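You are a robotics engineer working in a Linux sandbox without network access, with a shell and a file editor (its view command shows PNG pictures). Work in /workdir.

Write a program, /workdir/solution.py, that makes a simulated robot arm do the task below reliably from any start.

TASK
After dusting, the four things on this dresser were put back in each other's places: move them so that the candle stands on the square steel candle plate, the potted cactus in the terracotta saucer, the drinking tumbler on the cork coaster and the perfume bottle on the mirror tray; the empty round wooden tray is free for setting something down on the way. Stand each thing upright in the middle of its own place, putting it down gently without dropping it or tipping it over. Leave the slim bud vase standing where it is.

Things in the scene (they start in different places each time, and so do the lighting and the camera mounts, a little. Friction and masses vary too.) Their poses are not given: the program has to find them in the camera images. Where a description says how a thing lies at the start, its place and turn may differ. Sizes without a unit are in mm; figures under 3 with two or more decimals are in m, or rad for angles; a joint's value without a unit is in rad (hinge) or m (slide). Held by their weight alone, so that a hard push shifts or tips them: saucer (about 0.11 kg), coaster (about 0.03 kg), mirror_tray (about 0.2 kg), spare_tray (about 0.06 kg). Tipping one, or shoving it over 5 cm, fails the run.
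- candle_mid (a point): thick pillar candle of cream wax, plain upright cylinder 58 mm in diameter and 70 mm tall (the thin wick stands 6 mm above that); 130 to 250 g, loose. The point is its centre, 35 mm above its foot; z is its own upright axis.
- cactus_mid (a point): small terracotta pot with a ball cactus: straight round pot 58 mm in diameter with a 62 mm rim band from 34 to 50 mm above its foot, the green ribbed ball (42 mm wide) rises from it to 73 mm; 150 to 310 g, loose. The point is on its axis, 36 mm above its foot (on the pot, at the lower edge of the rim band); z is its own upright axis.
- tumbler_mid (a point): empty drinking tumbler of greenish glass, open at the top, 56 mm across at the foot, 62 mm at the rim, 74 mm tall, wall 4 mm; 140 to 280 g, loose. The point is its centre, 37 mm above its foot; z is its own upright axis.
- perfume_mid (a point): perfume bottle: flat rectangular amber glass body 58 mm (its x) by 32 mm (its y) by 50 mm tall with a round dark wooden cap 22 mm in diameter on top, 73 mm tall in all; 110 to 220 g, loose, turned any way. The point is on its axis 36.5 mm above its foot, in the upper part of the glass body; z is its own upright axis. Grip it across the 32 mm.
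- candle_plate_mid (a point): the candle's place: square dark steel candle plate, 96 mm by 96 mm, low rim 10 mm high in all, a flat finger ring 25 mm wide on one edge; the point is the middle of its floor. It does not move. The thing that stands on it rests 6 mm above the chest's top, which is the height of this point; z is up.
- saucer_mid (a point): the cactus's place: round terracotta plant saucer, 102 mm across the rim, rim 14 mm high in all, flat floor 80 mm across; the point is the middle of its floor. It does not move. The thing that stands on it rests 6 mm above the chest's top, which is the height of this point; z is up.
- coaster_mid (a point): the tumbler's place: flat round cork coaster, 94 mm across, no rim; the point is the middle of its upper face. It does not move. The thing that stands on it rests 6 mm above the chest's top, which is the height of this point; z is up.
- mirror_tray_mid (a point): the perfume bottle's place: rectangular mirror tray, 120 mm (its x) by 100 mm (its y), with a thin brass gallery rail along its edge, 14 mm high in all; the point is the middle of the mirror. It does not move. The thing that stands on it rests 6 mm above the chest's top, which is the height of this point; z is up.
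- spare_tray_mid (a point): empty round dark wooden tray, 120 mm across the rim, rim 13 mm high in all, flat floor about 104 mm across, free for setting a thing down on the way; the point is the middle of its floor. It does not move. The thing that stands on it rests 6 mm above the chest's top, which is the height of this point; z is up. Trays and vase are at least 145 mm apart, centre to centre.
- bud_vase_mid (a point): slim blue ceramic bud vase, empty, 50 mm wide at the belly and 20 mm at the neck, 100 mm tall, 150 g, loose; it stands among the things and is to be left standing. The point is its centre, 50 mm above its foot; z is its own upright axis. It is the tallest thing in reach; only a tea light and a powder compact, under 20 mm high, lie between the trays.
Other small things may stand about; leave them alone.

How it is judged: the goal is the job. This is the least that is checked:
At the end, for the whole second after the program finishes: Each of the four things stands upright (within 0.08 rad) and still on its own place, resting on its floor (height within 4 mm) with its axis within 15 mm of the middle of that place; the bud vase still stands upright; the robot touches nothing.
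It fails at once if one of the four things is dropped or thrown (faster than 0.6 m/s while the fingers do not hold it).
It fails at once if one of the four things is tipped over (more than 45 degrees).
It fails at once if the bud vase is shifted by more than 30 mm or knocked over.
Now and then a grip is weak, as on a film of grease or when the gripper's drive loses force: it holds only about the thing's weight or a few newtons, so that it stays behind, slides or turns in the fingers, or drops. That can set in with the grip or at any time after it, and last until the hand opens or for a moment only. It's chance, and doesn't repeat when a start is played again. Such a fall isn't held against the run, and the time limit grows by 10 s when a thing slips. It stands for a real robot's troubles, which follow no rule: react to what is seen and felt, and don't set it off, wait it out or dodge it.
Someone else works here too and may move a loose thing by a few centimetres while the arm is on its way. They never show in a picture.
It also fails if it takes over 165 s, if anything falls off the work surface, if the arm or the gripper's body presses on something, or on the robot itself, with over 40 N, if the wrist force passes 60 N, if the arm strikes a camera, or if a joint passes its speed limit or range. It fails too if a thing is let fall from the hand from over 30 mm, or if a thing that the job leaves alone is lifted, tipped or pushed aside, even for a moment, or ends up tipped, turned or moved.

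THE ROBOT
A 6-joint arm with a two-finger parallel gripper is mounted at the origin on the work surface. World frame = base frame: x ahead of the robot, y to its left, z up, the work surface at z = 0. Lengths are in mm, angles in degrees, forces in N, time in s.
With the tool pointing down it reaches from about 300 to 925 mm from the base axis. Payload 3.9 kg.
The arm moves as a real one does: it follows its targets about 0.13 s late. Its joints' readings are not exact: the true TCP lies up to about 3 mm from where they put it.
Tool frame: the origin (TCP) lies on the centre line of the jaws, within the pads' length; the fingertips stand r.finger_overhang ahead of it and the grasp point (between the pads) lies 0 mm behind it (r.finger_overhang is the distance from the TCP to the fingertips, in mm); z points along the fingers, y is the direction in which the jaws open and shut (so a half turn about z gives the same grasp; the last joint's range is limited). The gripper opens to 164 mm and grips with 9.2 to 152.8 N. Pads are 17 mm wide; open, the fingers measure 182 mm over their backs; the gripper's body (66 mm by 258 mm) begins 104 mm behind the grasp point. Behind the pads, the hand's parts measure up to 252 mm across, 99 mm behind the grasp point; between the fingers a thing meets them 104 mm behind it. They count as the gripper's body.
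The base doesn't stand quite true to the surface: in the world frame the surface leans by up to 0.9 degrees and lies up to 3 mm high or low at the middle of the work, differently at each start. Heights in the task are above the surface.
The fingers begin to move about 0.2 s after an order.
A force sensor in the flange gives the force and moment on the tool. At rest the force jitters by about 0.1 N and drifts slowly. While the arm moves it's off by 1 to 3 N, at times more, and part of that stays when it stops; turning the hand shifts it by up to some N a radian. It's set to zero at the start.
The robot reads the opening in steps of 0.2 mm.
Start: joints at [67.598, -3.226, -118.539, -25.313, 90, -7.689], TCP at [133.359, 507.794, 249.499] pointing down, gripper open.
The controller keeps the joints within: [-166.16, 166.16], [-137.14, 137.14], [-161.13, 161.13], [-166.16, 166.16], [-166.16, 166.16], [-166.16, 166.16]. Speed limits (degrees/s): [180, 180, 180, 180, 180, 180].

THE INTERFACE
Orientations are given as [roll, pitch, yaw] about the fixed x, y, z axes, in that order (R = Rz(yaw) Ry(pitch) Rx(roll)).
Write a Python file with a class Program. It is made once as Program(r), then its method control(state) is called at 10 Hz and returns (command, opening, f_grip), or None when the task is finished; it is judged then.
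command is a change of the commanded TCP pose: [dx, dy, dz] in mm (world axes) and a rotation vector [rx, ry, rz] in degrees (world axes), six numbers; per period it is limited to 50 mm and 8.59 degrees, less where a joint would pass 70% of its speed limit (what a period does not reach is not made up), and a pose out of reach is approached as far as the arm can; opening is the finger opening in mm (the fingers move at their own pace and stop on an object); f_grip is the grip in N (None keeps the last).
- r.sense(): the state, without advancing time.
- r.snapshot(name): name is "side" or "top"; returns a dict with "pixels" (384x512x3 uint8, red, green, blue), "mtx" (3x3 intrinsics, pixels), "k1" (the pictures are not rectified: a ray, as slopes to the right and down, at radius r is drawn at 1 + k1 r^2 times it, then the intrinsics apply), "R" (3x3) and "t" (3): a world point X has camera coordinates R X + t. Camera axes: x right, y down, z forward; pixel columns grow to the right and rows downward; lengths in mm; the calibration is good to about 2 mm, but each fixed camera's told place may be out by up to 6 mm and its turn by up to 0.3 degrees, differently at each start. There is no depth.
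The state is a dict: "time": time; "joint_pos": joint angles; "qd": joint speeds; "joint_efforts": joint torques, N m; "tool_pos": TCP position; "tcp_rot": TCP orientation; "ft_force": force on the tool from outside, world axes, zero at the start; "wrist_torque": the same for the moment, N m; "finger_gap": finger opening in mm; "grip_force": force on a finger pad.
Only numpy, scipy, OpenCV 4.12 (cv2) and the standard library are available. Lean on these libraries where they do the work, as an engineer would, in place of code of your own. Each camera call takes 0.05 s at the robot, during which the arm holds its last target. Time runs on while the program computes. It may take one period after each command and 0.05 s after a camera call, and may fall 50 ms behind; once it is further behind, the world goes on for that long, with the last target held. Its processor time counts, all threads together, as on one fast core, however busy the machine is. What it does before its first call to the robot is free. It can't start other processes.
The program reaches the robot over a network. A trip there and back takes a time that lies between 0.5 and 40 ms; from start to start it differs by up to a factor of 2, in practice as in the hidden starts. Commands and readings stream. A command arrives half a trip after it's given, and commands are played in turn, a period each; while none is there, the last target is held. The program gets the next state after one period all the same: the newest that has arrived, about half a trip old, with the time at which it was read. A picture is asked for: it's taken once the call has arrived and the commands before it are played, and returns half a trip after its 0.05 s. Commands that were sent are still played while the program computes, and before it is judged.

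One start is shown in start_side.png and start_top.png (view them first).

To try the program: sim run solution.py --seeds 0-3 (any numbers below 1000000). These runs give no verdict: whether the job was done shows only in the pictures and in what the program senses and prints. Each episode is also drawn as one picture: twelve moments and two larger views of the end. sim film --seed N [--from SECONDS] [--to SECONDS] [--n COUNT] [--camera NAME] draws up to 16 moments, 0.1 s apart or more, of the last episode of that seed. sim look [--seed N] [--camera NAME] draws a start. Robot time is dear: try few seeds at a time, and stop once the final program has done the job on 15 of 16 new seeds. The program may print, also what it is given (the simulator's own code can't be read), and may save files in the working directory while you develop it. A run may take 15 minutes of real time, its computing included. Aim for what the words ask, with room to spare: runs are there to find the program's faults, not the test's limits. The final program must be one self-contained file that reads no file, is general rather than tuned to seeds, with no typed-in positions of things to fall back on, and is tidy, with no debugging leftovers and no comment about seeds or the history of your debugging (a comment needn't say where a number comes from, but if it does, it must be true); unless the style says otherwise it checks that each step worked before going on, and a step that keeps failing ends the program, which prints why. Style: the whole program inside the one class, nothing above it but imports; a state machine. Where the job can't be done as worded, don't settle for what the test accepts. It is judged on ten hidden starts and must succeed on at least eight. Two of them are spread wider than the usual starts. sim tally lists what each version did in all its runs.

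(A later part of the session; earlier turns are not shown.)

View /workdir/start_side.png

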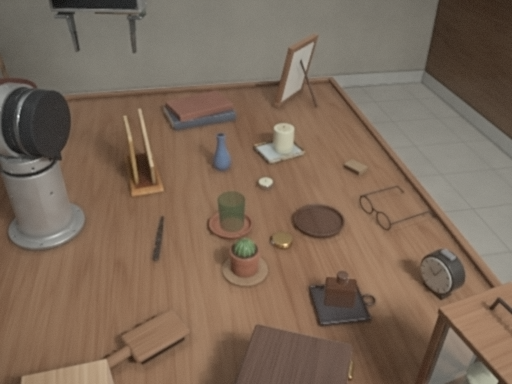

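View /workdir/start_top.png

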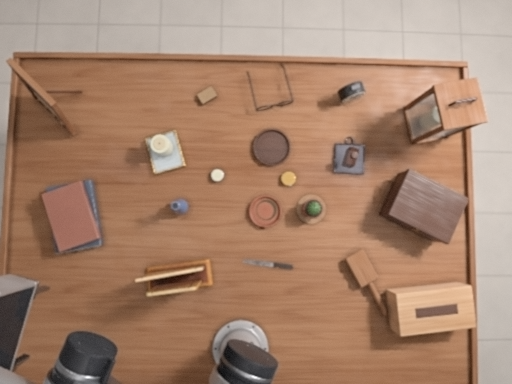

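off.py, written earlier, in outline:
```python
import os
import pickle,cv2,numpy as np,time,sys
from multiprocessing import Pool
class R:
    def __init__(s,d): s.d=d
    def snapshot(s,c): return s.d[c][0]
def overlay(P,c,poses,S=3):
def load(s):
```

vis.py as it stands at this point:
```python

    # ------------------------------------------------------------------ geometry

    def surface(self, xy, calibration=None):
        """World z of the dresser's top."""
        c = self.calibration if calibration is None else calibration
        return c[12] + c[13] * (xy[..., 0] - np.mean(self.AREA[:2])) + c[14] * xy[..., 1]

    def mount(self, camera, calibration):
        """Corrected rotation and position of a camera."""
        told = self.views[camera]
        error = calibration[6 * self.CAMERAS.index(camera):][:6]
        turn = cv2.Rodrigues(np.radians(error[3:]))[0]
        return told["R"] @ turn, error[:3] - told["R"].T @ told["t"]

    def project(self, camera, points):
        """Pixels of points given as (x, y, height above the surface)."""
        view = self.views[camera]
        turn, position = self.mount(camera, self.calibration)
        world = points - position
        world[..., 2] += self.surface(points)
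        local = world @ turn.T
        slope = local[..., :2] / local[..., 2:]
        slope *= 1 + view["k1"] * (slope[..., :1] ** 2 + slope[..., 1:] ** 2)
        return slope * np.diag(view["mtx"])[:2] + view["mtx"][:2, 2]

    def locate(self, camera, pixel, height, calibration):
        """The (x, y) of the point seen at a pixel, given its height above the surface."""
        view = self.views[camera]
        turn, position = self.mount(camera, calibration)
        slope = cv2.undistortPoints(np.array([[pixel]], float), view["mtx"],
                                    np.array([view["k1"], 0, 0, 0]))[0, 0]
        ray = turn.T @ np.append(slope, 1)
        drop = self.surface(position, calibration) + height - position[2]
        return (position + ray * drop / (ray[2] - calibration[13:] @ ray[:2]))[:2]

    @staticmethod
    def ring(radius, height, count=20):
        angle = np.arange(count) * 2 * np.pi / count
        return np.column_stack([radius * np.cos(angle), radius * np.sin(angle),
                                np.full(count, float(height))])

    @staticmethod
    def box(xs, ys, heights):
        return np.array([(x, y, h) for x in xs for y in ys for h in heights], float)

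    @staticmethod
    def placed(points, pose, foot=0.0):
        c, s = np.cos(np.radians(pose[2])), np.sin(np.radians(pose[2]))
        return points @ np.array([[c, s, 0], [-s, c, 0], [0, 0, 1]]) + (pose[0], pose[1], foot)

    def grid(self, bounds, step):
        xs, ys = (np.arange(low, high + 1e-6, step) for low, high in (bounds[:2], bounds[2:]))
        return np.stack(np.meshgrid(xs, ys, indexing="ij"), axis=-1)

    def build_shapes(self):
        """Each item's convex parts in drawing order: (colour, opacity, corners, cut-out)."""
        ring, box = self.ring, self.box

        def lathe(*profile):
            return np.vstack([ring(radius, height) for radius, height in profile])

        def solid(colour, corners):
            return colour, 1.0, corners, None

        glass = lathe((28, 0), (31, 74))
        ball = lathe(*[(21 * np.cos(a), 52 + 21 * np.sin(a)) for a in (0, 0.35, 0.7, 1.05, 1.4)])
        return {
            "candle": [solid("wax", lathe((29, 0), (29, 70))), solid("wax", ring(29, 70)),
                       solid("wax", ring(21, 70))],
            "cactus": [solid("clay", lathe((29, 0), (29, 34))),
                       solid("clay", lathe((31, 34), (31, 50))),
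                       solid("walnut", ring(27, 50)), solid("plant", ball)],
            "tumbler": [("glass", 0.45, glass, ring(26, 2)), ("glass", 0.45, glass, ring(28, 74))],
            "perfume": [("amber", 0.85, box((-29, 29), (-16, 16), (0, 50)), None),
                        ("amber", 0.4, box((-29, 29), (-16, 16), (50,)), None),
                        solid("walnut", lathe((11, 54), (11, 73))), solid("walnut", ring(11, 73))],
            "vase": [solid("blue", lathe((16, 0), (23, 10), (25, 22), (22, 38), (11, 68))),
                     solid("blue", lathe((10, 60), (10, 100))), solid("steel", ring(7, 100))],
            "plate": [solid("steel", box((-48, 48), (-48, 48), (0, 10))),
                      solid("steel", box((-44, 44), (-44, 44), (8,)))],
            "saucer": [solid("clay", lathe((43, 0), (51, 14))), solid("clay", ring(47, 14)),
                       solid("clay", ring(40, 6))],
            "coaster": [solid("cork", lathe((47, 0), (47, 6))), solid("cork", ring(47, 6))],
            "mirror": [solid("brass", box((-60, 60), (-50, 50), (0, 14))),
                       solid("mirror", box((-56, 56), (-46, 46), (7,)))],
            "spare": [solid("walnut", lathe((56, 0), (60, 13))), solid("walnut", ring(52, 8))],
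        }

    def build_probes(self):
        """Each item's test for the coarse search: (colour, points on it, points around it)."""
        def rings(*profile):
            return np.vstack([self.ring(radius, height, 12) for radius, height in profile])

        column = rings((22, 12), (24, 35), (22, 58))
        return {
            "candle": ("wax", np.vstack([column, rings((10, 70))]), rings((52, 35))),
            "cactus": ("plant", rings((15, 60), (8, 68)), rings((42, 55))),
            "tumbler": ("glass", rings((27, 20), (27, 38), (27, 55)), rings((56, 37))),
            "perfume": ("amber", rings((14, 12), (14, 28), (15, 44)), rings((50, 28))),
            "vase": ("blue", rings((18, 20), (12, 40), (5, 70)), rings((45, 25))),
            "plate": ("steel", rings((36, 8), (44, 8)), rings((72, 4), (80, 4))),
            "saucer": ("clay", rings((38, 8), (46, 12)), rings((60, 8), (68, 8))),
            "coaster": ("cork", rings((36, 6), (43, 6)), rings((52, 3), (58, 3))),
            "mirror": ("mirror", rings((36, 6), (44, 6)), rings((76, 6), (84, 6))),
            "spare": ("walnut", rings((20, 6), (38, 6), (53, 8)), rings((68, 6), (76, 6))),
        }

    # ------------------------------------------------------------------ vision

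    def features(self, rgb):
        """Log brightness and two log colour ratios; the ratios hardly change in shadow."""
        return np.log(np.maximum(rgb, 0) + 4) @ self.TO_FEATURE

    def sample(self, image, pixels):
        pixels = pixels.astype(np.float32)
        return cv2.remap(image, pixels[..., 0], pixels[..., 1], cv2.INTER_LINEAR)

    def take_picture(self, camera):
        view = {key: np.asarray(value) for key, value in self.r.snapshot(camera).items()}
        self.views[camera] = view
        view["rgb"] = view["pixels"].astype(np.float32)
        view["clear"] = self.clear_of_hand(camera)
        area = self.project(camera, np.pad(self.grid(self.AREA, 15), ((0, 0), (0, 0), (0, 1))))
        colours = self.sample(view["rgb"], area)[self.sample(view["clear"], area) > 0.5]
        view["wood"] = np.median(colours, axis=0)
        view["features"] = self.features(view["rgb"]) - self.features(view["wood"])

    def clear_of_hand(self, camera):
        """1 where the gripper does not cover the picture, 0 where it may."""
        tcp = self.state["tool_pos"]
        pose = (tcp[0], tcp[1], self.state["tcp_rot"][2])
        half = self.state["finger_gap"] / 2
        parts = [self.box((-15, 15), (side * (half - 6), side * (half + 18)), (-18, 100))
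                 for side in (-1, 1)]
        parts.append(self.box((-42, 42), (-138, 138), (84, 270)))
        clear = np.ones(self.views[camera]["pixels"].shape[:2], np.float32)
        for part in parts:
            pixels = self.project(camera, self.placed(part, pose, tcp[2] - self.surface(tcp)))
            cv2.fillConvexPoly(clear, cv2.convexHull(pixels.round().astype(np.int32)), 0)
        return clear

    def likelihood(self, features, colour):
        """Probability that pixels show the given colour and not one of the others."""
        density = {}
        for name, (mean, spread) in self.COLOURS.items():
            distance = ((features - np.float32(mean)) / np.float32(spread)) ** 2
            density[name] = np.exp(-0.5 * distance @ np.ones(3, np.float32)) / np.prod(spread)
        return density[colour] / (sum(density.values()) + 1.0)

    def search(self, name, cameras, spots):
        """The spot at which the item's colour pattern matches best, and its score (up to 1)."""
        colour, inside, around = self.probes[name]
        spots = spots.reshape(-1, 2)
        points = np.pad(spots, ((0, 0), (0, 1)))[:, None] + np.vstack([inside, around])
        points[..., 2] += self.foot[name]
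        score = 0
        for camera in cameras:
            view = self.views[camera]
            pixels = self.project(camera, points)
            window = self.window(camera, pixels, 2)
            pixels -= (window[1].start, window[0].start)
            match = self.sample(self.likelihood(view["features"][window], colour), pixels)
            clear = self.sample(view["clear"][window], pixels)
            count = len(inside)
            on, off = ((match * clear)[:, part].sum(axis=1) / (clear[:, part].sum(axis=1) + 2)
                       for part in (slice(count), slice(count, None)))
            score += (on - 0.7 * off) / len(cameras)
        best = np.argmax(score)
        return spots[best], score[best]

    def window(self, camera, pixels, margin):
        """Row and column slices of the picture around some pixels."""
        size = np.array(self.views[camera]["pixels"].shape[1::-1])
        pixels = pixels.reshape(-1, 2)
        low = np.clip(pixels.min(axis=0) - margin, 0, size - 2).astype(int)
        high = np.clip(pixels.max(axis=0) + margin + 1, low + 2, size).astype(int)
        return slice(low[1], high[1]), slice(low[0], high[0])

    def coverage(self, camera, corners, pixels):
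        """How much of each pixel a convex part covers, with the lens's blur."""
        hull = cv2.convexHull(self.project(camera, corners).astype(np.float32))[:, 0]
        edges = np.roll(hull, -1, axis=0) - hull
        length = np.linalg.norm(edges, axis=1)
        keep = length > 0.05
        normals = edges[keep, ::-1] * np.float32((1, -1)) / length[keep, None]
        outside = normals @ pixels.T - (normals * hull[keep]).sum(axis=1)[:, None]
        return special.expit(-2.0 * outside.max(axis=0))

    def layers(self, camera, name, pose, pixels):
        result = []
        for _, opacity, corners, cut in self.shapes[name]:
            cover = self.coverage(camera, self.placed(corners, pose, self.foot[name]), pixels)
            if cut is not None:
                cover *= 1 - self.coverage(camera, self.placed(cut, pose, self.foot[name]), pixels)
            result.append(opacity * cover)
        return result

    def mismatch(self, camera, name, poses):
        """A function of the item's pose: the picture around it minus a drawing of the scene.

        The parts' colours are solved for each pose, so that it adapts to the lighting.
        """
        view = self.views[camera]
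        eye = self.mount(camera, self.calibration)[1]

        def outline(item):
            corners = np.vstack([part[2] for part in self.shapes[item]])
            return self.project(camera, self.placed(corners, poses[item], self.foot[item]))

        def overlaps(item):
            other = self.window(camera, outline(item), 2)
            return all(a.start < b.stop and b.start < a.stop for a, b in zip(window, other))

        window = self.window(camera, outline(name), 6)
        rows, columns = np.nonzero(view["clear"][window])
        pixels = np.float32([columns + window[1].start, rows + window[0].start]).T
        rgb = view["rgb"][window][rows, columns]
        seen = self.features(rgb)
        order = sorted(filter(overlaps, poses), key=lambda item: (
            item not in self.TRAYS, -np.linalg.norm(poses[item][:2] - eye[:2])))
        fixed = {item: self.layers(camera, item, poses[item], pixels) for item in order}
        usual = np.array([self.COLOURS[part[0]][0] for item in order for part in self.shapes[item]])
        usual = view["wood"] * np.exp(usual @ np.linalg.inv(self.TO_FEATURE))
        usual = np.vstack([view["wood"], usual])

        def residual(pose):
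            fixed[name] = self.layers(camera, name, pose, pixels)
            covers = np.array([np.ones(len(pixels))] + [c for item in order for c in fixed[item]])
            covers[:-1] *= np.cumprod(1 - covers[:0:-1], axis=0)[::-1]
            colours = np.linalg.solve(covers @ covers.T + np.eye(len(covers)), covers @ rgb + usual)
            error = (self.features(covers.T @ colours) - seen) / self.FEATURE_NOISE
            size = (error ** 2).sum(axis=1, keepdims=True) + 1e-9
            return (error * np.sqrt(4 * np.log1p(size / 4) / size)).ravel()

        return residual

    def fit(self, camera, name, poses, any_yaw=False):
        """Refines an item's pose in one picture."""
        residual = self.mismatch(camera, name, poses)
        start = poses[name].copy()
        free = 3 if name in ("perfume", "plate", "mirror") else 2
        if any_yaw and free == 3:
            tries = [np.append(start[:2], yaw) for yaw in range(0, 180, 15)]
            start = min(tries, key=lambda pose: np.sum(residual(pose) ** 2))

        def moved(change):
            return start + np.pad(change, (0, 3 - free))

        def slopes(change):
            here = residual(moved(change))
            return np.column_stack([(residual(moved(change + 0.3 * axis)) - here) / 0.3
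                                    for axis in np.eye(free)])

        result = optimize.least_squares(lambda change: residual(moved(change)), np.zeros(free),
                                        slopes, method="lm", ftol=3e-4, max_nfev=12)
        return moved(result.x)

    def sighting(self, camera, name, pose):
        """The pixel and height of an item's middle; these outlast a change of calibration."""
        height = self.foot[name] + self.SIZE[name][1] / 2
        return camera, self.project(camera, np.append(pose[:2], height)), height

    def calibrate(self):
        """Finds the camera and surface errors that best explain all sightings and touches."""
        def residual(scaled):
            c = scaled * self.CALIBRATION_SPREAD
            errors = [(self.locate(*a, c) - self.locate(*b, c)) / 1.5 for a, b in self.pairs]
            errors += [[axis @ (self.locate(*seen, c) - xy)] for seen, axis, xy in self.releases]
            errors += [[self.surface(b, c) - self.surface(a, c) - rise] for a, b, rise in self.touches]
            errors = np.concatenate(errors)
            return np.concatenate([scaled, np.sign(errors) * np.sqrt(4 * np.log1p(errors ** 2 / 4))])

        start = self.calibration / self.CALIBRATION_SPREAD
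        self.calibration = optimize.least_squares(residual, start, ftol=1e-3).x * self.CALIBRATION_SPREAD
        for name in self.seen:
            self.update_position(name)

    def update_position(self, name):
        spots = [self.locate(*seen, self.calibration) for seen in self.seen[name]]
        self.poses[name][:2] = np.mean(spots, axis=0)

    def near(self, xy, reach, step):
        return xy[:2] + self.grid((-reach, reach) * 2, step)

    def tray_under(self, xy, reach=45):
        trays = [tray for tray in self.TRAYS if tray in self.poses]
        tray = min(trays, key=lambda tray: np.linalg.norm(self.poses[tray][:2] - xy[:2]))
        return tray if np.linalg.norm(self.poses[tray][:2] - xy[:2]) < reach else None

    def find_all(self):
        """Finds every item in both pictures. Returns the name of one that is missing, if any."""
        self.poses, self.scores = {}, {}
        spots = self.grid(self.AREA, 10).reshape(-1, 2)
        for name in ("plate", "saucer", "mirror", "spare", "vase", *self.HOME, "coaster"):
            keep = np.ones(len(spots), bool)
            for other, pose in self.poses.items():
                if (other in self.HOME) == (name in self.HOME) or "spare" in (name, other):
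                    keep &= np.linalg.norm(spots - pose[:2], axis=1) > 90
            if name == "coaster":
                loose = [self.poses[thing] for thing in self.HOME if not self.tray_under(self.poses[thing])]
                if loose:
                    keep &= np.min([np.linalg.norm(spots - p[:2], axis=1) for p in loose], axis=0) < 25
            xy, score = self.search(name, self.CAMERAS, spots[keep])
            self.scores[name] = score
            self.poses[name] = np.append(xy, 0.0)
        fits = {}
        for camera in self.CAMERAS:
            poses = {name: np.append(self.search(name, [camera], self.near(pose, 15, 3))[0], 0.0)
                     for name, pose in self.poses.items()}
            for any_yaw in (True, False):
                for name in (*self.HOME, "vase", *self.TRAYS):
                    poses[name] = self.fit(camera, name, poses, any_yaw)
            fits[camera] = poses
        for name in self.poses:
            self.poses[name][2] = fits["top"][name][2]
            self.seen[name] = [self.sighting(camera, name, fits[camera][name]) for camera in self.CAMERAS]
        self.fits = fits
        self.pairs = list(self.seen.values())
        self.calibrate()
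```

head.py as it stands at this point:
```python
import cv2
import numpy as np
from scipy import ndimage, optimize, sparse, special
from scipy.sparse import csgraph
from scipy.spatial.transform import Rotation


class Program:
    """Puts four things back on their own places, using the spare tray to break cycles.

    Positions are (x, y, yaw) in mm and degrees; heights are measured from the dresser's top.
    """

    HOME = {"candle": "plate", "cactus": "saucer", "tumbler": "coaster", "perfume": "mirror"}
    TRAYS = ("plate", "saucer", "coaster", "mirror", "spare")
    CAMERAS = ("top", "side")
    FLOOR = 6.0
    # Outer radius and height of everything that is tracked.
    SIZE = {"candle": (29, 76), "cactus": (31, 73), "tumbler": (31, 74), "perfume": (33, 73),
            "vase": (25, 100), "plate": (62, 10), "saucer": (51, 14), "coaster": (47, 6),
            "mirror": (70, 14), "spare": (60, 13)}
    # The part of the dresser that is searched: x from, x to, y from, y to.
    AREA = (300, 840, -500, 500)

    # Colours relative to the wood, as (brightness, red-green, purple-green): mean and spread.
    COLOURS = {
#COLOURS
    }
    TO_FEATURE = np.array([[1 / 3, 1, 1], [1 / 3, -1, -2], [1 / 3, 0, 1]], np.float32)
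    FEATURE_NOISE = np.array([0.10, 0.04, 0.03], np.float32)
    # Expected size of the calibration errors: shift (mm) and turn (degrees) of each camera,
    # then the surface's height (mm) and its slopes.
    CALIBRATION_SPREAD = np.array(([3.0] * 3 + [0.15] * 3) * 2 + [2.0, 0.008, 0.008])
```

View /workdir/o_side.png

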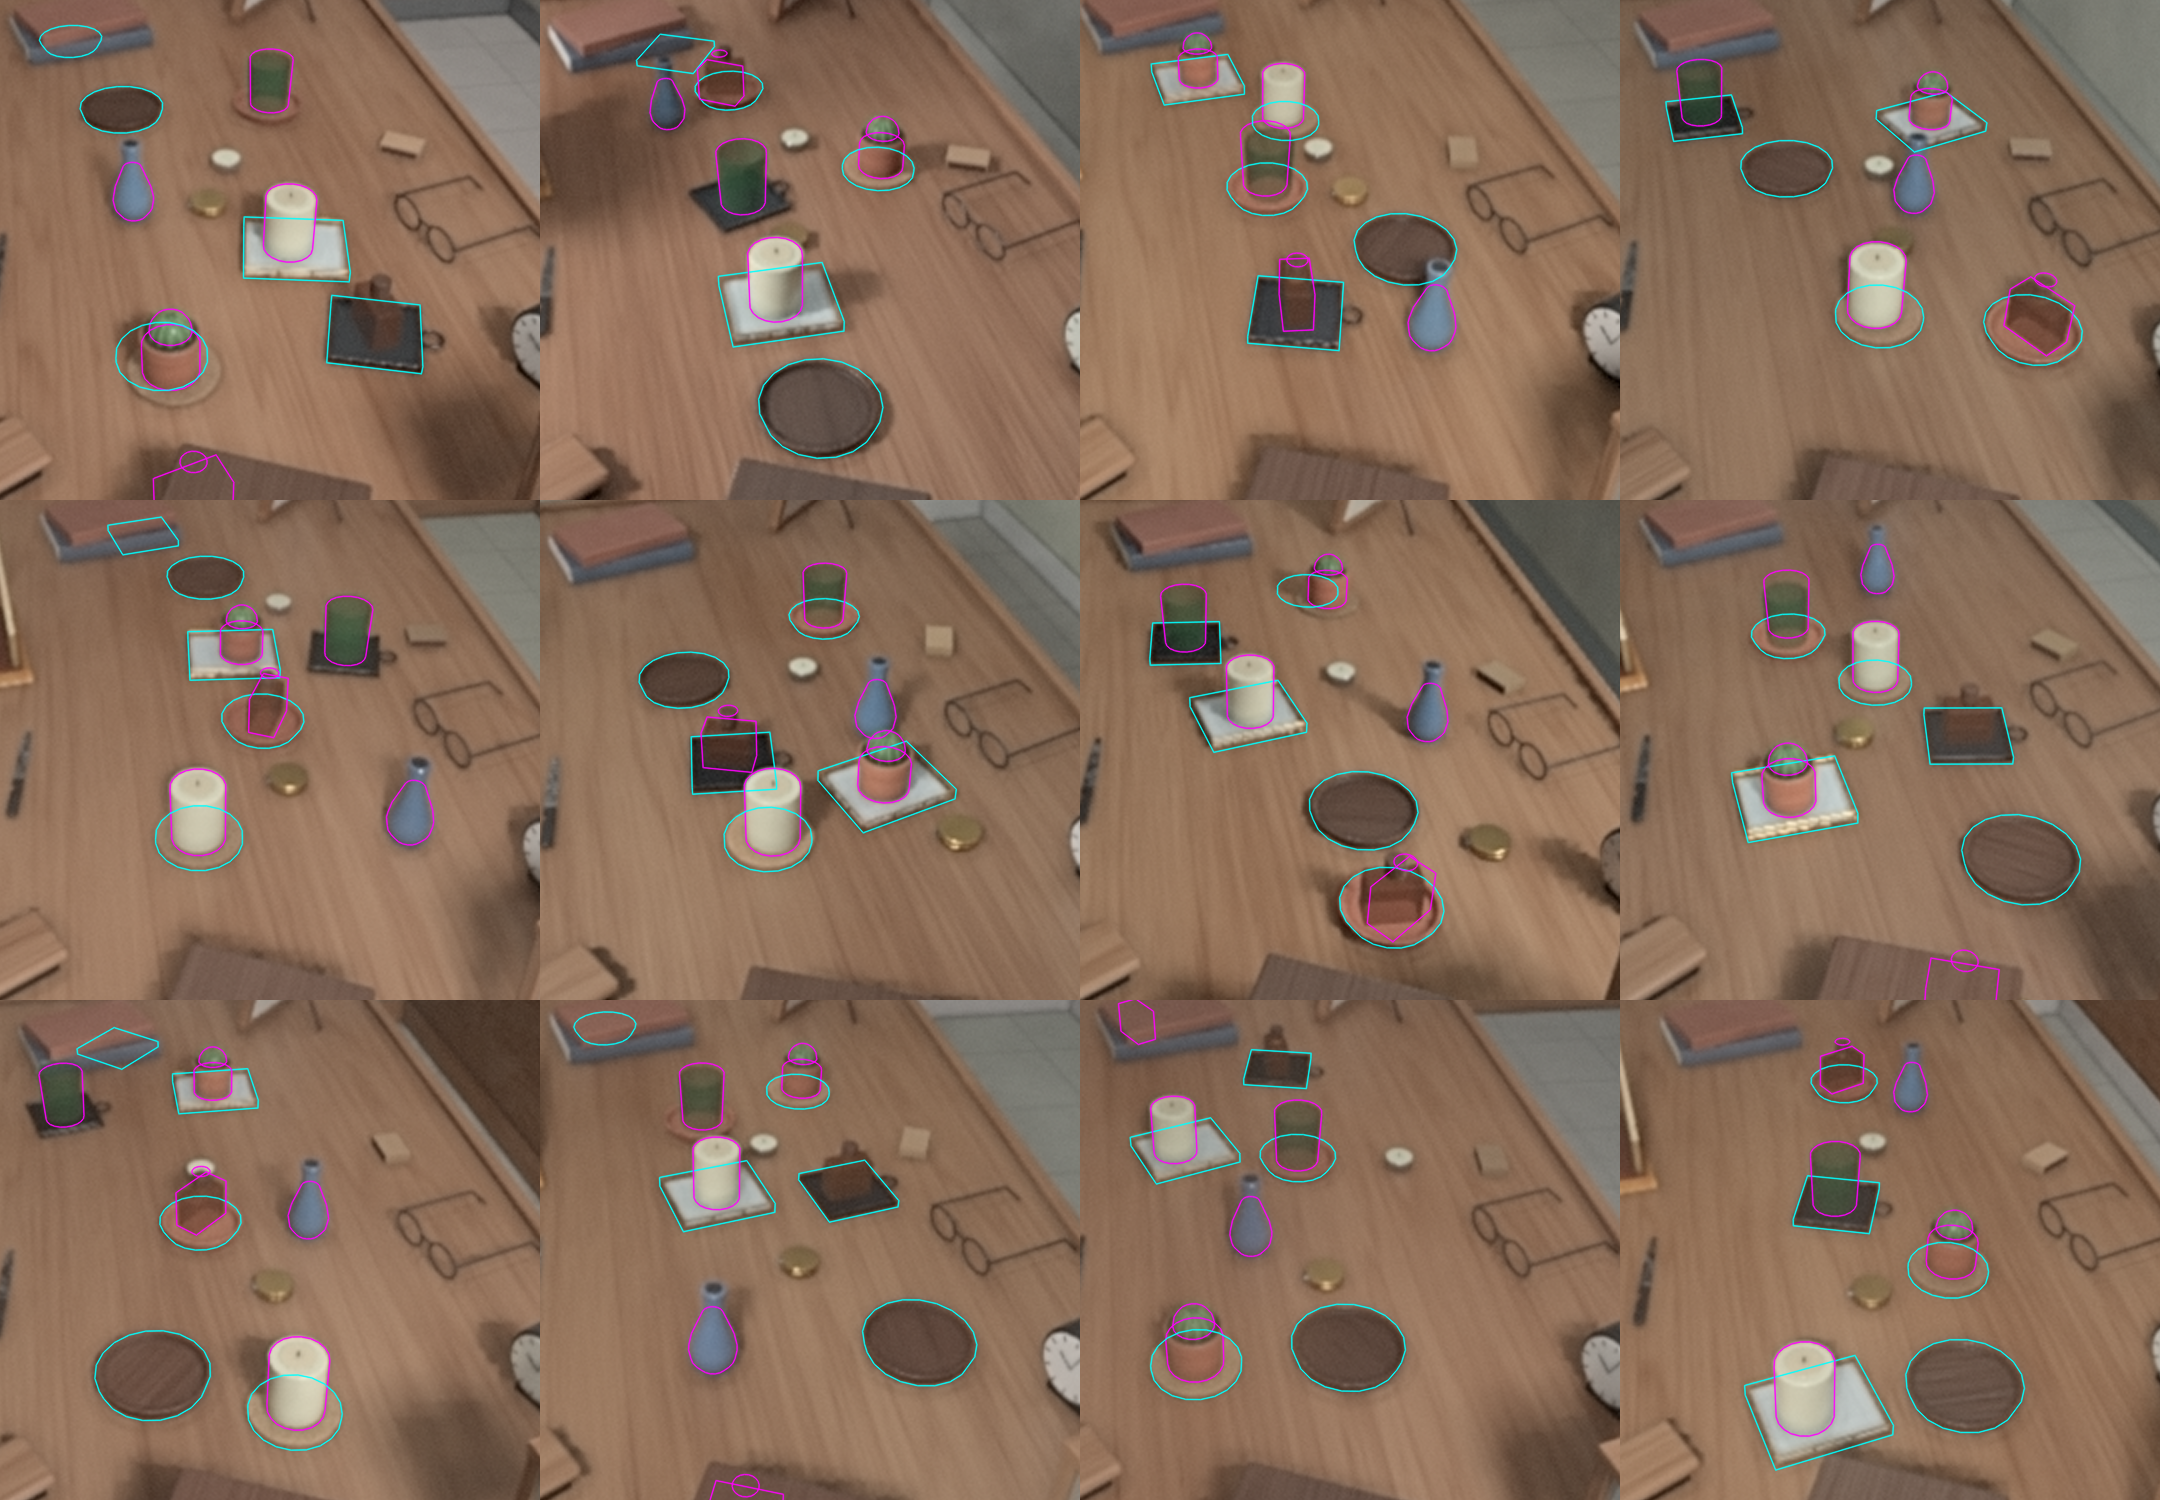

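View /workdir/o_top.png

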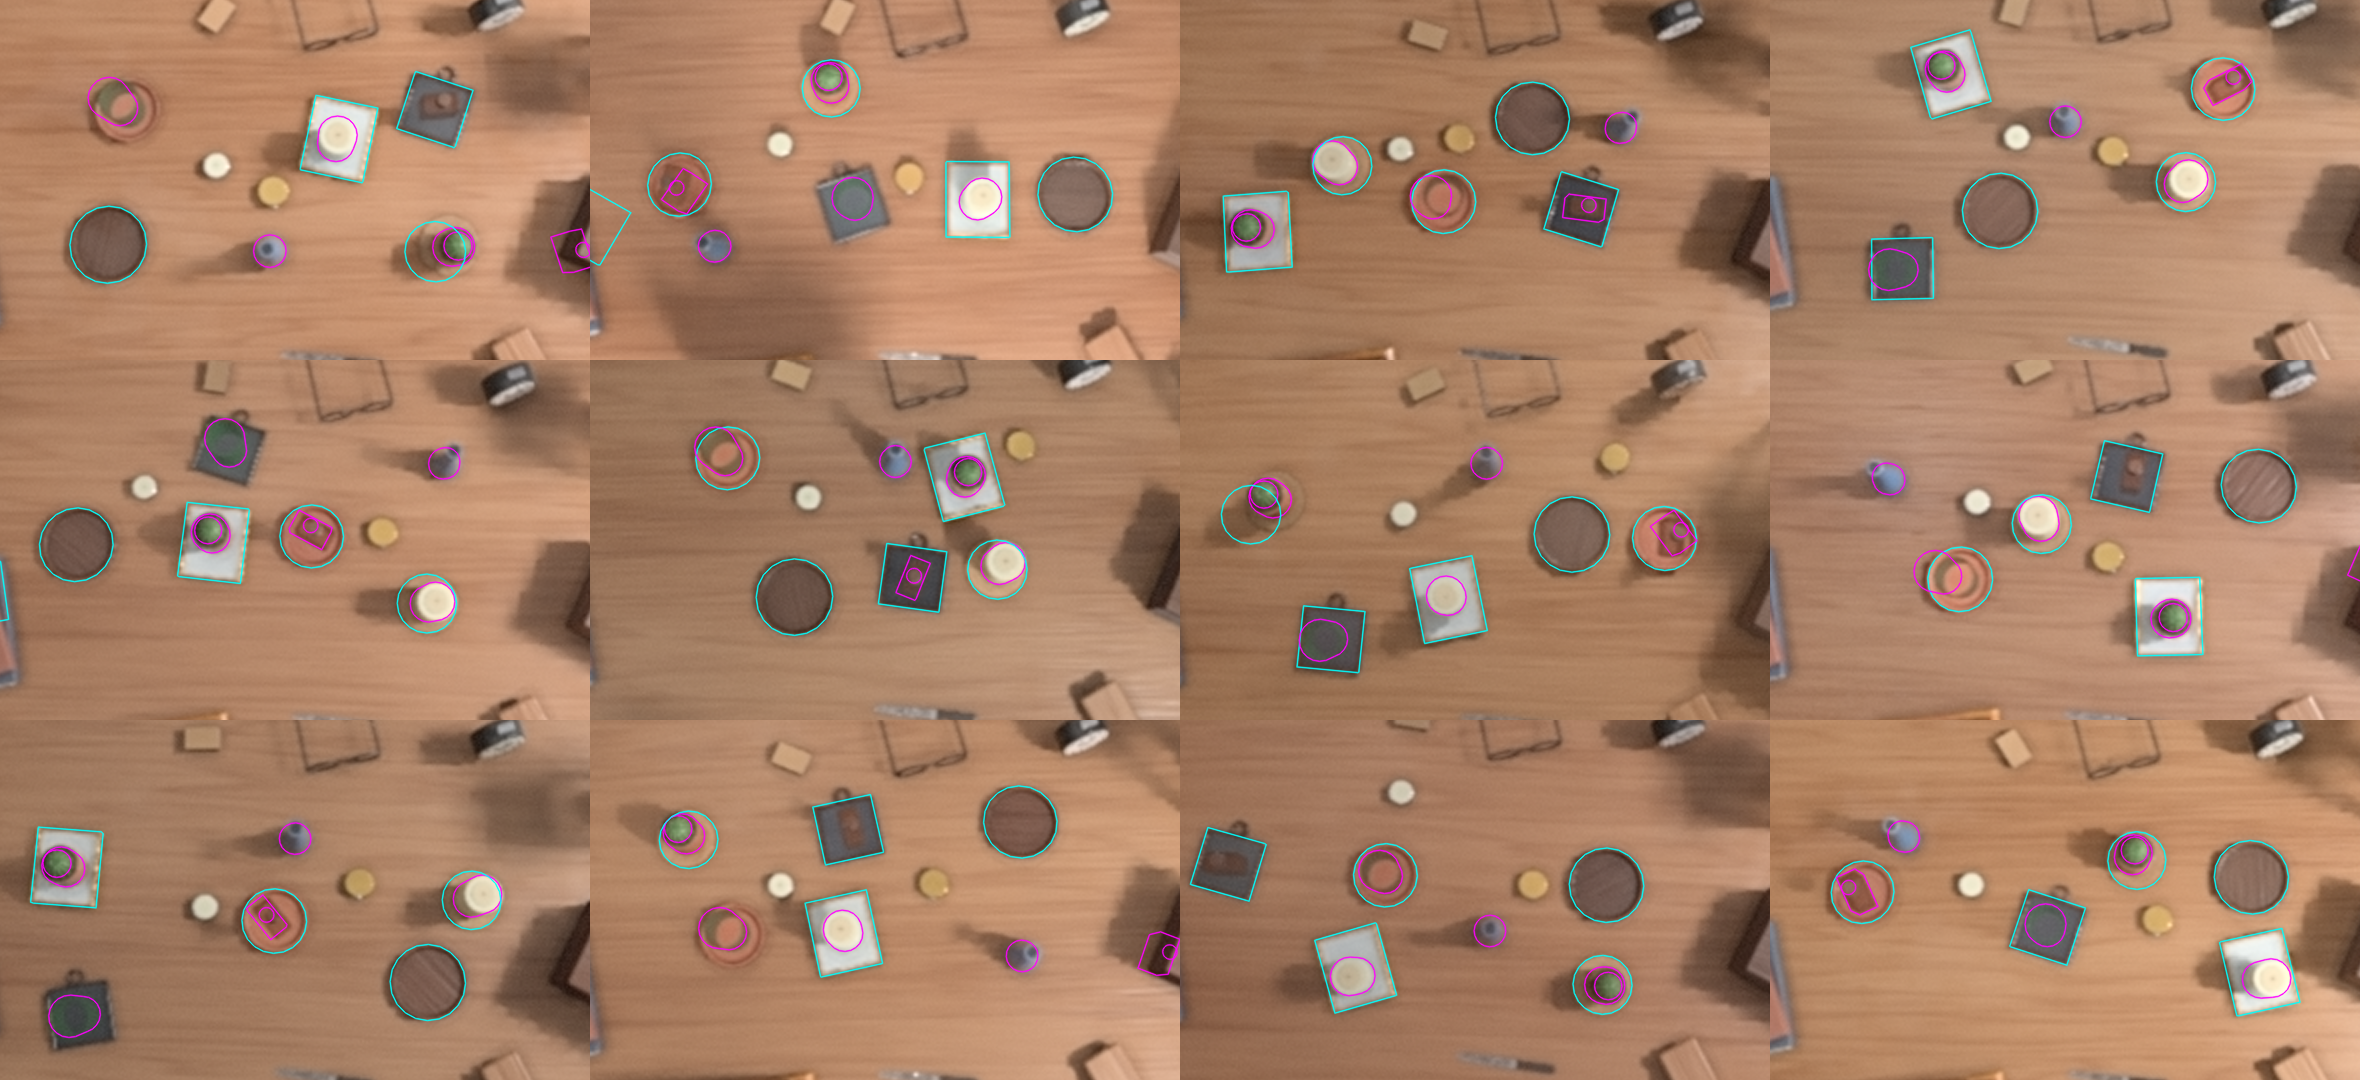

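```bash
cd /workdir; python3 - <<'E'
s=open('vis.py').read()
a=s.index('    def fit(self'); b=s.index('    def sighting(')
s=s[:a]+'''    def fit(self, cameras, name, poses, starts=None):
        """Refines an item's pose, from the best of some starting poses."""
        parts = [self.mismatch(camera, name, poses) for camera in cameras]
        free = 3 if name in ("perfume", "plate", "mirror") else 2

        def residual(pose):
            return np.concatenate([part(pose) for part in parts])

        def moved(change):
            return start + np.pad(change, (0, 3 - free))

        def slopes(change):
            here = residual(moved(change))
            return np.column_stack([(residual(moved(change + 0.3 * axis)) - here) / 0.3
                                    for axis in np.eye(free)])

        start = poses[name] if starts is None else min(starts, key=lambda p: np.sum(residual(p) ** 2))
        result = optimize.least_squares(lambda change: residual(moved(change)), np.zeros(free),
                                        slopes, x_scale=4.0, ftol=3e-4, max_nfev=12)
        return moved(result.x)

    def guesses(self, name, xy):
        """Starting poses for an item that is roughly at xy, turned any way."""
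        yaws = {"perfume": range(0, 180, 15), "mirror": range(0, 180, 15), "plate": range(0, 90, 15)}
        if name in yaws:
            return [np.append(xy[:2], yaw) for yaw in yaws[name]]
        return [np.append(spot, 0.0) for spot in self.near(xy, 6, 6).reshape(-1, 2)]

'''+s[b:]
a=s.index('        fits = {}')
s=s[:a]+'''        self.measure(("candle", "cactus", "vase", "mirror"), True)
        for name in (*self.HOME, "vase", *self.TRAYS):
            xy, self.scores[name] = self.search(name, self.CAMERAS, self.near(self.poses[name], 15, 3))
            self.poses[name][:2] = xy
        for name in (*self.TRAYS, *self.HOME, "vase"):
            self.poses[name] = self.fit(self.CAMERAS, name, self.poses, self.guesses(name, self.poses[name]))
        for name in (*self.HOME, *self.TRAYS):
            self.poses[name] = self.fit(self.CAMERAS, name, self.poses, self.guesses(name, self.poses[name]))
        self.measure((*self.HOME, "vase", *self.TRAYS), False)

    def measure(self, names, rough):
        """Fits items in each picture separately and calibrates the cameras against each other."""
        self.fits = {}
        for camera in self.CAMERAS:
            poses = dict(self.poses)
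            for name in names:
                poses[name] = self.fit([camera], name, poses, self.guesses(name, poses[name]) if rough else None)
            self.fits[camera] = poses
        self.seen = {name: [self.sighting(camera, name, self.fits[camera][name]) for camera in self.CAMERAS] for name in names}
        self.pairs = list(self.seen.values())
        self.calibrate()
'''
open('vis.py','w').write(s)
E
sed -i 's/AREA = (300, 840, -500, 500)/AREA = (330, 780, -380, 400)/' head.py; python3 off.py
cat > colr.py <<'E'
from off import *
O=pickle.load(open('O.pkl','rb'))
np.set_printoptions(precision=2)
acc={}
for o in O:
    P=load(o['s']); P.calibration=o['cal']; P.poses=o['poses']
    for n,p in P.poses.items():
        if np.linalg.norm(o['res'][n])>5: continue
        for c in P.CAMERAS:
            px=P.project(c,P.placed(P.probes[n][1],p,P.foot[n]))
            f=P.sample(P.views[c]['features'],px[None])[0]
            if n in P.TRAYS:
                for t in list(P.HOME)+['vase']:
                    cov=P.coverage(c,P.placed(np.vstack([q[2] for q in P.shapes[t]])*(1.15,1.15,1),P.poses[t],6),px.astype('float32'))
                    f[cov>.1]=np.nan
            acc.setdefault((n,P.tray_under(p) if n in P.HOME else '',c),[]).append(f)
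for k in sorted(acc,key=str):
    a=np.vstack(acc[k]); q=np.nanpercentile(a,[5,50,95],axis=0); print(k,len(acc[k]),*q.T)
E
python3 colr.py
```

```text
['plate', 'saucer', 'mirror', 'spare', 'vase', 'candle', 'cactus', 'tumbler', 'perfume', 'coaster']
0 2.6s [ 2.4  4.5  0.8  0.7  2.3  0.9  0.3  8.   1.8 33.8] [ 2.2  0.1 -0.5] [53 26 28 83 25 65 63 27 13 44]
1 2.7s [11.5  3.4  1.2  5.1  6.8  1.8  1.8  5.6  0.8  4.1] [-2.  -3.  -0.1] [14 31 14 56 14 59 51 58 53 42]
2 2.8s [3.7 6.5 0.5 4.1 1.3 1.8 0.7 3.5 2.7 1.8] [-0.6 -0.2 -0.2] [67 60 42 80 21 73 53 19 51 43]
3 2.5s [ 2.3 10.9  0.2  8.   0.4  2.1  1.2  1.1  1.3  0.2] [11.3 -0.8 -0.2] [29 69 33 81 18 77 53 68 44 42]
4 3.4s [ 6.2  4.8  4.6  0.7 10.   2.1  5.1  0.7  1.1  2.6] [-3.2 10.  -0.4] [14 73 35 80  6 81 49 60 50 43]
5 2.4s [1.1 1.1 0.4 1.9 0.2 0.8 0.6 6.9 1.4 2.8] [-3.9 -0.4 -0. ] [46 50 41 81 34 77 62 26 50 36]
6 2.7s [ 1.8  1.6  0.9  0.9  1.7  1.3  0.8  1.1  3.1 10.4] [19.3  0.8  1.2] [35 71 52 87 23 64 35 58 47 31]
7 2.6s [1.2 5.5 0.6 4.1 0.7 0.9 1.4 0.8 4.8 1.4] [ 0.9 -1.2  0.2] [31 55 26 78 26 75 58 26 27 41]
8 2.6s [ 1.2  9.5  3.6  1.8  0.4  2.1  1.   0.3 14.4  0.7] [-8.2 -0.9  0.9] [20 65 29 82 15 80 46 70 49 14]
9 2.4s [0.5 1.4 0.9 2.5 1.1 0.7 1.5 0.9 1.5 2.1] [-10.6   0.3   0. ] [26 39 38 68 18 70 43 23 28 36]
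10 2.7s [2.  9.  0.6 5.4 1.1 1.2 2.3 0.4 8.2 2.9] [ 6.9 -0.1  0.1] [25 28 20 81 12 63 40 10 12 43]
11 2.6s [1.7 5.5 2.7 4.9 1.  2.  1.6 1.  0.8 1. ] [-12.8   0.4   0. ] [30 55 44 83 36 71 49 60 54 42]
12 2.7s [2.3 8.1 0.5 6.1 1.  1.  2.4 4.5 7.5 2. ] [ 1.4  1.1 -1.2] [54 31 29 73 44 68 61 33 35 32]
13 2.5s [1.  4.2 0.3 7.1 0.3 1.2 0.9 1.7 4.7 1.7] [ 3.7 -0.1 -0. ] [42 54 35 74 24 76 43 70 52 41]
14 2.4s [2.  1.8 1.1 3.1 0.6 1.4 1.  0.6 5.2 2.2] [ 4.7 -0.5 -0. ] [30 69 37 70 26 79 63 59 54 29]
15 2.5s [0.5 2.8 1.  2.4 1.5 2.  0.1 2.  0.7 2.5] [-9.1  0.1 -0. ] [19 74 32 84 27 72 41 50 50 42]
16 2.5s [0.6 6.  1.7 2.  1.1 1.8 1.7 1.2 1.  0.6] [-4.2 -1.  -0.2] [45 48 48 78 25 77 59 58 59 45]
17 2.7s [0.1 6.1 0.9 5.1 1.5 3.8 0.8 0.4 5.2 0.9] [-29.   -0.3  -0.3] [25 61 27 78 22 63 41 59 56 24]
18 2.7s [1.5 6.5 0.8 2.2 1.8 9.3 0.1 2.8 1.2 6.5] [-10.9  -1.2  -0.7] [42 64 40 82 27 76 59 62 40 41]
19 2.6s [ 2.6 13.2  0.5  6.1  1.2  0.5  0.4  3.3  3.4  4.8] [-7.1 -0.5  0.1] [50 54 44 83 35 75 47 25 30 25]
20 2.9s [20.2  6.1  2.7  3.   1.5  0.8  2.2  0.9  4.3  1.3] [-7.8 -0.5  1.4] [ 9 51  9 47 21 59 64 60 60 44]
21 2.7s [0.1 5.8 0.7 5.  3.1 0.6 3.4 8.9 0.9 2. ] [3.5 0.9 0.2] [28 58 25 78 25 66 46 29 25 46]
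22 2.9s [0.6 3.2 1.5 0.8 7.4 1.3 3.9 4.5 2.7 0.9] [ 6.6 -1.9  0.6] [17 25 22 49 25 68 46 20  9 16]
23 2.6s [1.1 4.  0.7 2.4 0.7 3.2 1.4 1.2 1.5 1.6] [-0.6 -0.4 -0.1] [37 74 38 83 28 75 48 65 61 13]
plate [0.2 0.4] [4.1 3. ] [ 347.9 -392.5   -5.2] [679.9 373.8  81.6]
saucer [0.2 5.5] [1. 3.] [ 392.2 -324.4    0. ] [681.7 348.2   0. ]
mirror [-0.2 -0.1] [0.4 1.5] [ 402.2 -313.2   -5.3] [701.4 333.1 167.7]
spare [0.8 2.9] [0.6 2.2] [ 412.  -354.9    0. ] [709.4 349.3   0. ]
vase [-0.2 -0.7] [2.1 2.1] [ 424.1 -258.1    0. ] [674.4 283.5   0. ]
candle [-0.2 -1. ] [0.7 2.2] [ 366.  -317.2    0. ] [700.  291.9   0. ]
cactus [-0.  -1.1] [0.4 1.4] [ 384.6 -279.3    0. ] [698.9 331.3   0. ]
tumbler [ 0.3 -0.7] [0.7 3. ] [ 344.8 -394.8    0. ] [692.1 296.2   0. ]
perfume [-0.8 -1.3] [1.7 3.4] [ 386.8 -334.8  -21.7] [673.  351.3 170.7]
coaster [-0.1  1.6] [3.3 6.4] [ 385.3 -319.1    0. ] [697.4 349.6   0. ]
[0.4 0.3 0.3 0.3 0.4 0.5 0.4 0.3 0.5 0.5 0.4 0.6 0.3 0.7 0.7] [-0.1 -0.1 -0.   0.3 -0.1 -0.2  0.1  0.1 -0.1 -0.1  0.1  0.3  0.1  0.1  0.2]
('cactus', 'coaster', 'side') 9 [-0.15  0.02  0.17] [-0.45 -0.37 -0.28] [-0.54 -0.44 -0.34]
('cactus', 'coaster', 'top') 9 [-0.53 -0.16  0.06] [-0.5  -0.43 -0.29] [-0.62 -0.51 -0.39]
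('cactus', 'mirror', 'side') 13 [-0.16 -0.02  0.16] [-0.45 -0.37 -0.28] [-0.53 -0.44 -0.33]
('cactus', 'mirror', 'top') 13 [-0.57 -0.22  0.05] [-0.5  -0.43 -0.33] [-0.62 -0.53 -0.41]
('cactus', None, 'side') 1 [-0.33 -0.05  0.06] [-0.41 -0.33 -0.25] [-0.47 -0.38 -0.3 ]
('cactus', None, 'top') 1 [-0.51 -0.21 -0.02] [-0.45 -0.38 -0.25] [-0.53 -0.43 -0.32]
('candle', 'coaster', 'side') 13 [0.23 0.46 0.58] [-0.23 -0.21 -0.17] [-0.14 -0.12 -0.1 ]
('candle', 'coaster', 'top') 13 [0.13 0.44 0.53] [-0.26 -0.22 -0.17] [-0.15 -0.12 -0.09]
('candle', 'mirror', 'side') 9 [0.23 0.46 0.58] [-0.24 -0.22 -0.18] [-0.15 -0.13 -0.1 ]
('candle', 'mirror', 'top') 9 [0.29 0.44 0.52] [-0.29 -0.25 -0.2 ] [-0.15 -0.11 -0.08]
('candle', None, 'side') 1 [0.36 0.45 0.5 ] [-0.25 -0.23 -0.21] [-0.16 -0.15 -0.14]
('candle', None, 'top') 1 [0.35 0.41 0.49] [-0.28 -0.25 -0.21] [-0.17 -0.16 -0.14]
('coaster', '', 'side') 21 [0.   0.15 0.29] [-0.09 -0.06 -0.03] [-0.08 -0.04 -0.  ]
('coaster', '', 'top') 21 [-0.36  0.07  0.24] [-0.08 -0.04 -0.01] [-0.1  -0.05 -0.  ]
('mirror', '', 'side') 24 [0.12 0.42 0.56] [-0.29 -0.26 -0.16] [-0.1  -0.06 -0.03]
('mirror', '', 'top') 24 [-0.07  0.37  0.5 ] [-0.32 -0.28 -0.2 ] [-0.09 -0.05 -0.02]
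('perfume', 'plate', 'side') 7 [-0.88 -0.59 -0.36] [0.01 0.1  0.15] [0.06 0.09 0.14]
('perfume', 'plate', 'top') 7 [-0.63 -0.46 -0.17] [-0.1  -0.02  0.04] [0.07 0.11 0.15]
('perfume', 'saucer', 'side') 11 [-0.65 -0.48 -0.27] [0.1  0.17 0.24] [0.06 0.14 0.22]
('perfume', 'saucer', 'top') 11 [-0.46 -0.32 -0.14] [0.01 0.14 0.21] [0.08 0.16 0.21]
('perfume', None, 'side') 1 [-0.59 -0.14 -0.01] [0.   0.06 0.14] [0.   0.03 0.1 ]
('perfume', None, 'top') 1 [-0.07 -0.01  0.02] [-0.    0.01  0.03] [-0.    0.    0.01]
('plate', '', 'side') 21 [-1.19 -0.7  -0.43] [-0.28 -0.2  -0.02] [-0.06 -0.    0.04]
('plate', '', 'top') 21 [-0.64 -0.41 -0.09] [-0.29 -0.23 -0.11] [-0.04  0.02  0.07]
('saucer', '', 'side') 11 [-0.38 -0.09  0.09] [0.07 0.12 0.18] [0.1  0.14 0.19]
('saucer', '', 'top') 11 [-0.42 -0.14  0.04] [0.08 0.14 0.19] [0.1  0.14 0.2 ]
('spare', '', 'side') 17 [-0.7  -0.44 -0.25] [-0.04  0.02  0.06] [0.02 0.07 0.1 ]
('spare', '', 'top') 17 [-0.69 -0.36 -0.17] [-0.07 -0.01  0.07] [0.03 0.08 0.12]
('tumbler', 'mirror', 'side') 1 [-0.63 -0.55 -0.3 ] [-0.61 -0.48 -0.26] [-0.73 -0.52 -0.37]
('tumbler', 'mirror', 'top') 1 [-0.59 -0.43 -0.35] [-0.41 -0.37 -0.36] [-0.32 -0.22 -0.19]
('tumbler', 'plate', 'side') 11 [-0.75 -0.52 -0.26] [-0.58 -0.38 -0.18] [-0.64 -0.41 -0.23]
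('tumbler', 'plate', 'top') 11 [-0.57 -0.43 -0.28] [-0.47 -0.35 -0.27] [-0.39 -0.19 -0.09]
('tumbler', 'saucer', 'side') 7 [-0.56 -0.37 -0.21] [-0.39 -0.19 -0.02] [-0.48 -0.25 -0.05]
('tumbler', 'saucer', 'top') 7 [-0.44 -0.26 -0.07] [-0.14  0.05  0.12] [-0.17  0.03  0.16]
('tumbler', None, 'side') 1 [-0.58 -0.45 -0.29] [-0.48 -0.4  -0.19] [-0.57 -0.47 -0.25]
('tumbler', None, 'top') 1 [-0.67 -0.49 -0.37] [-0.55 -0.45 -0.4 ] [-0.56 -0.37 -0.26]
('vase', '', 'side') 21 [-0.15  0.04  0.16] [-0.44 -0.37 -0.28] [-0.07 -0.01  0.05]
('vase', '', 'top') 21 [-0.43 -0.12  0.14] [-0.36 -0.26 -0.11] [0.01 0.06 0.12]
```

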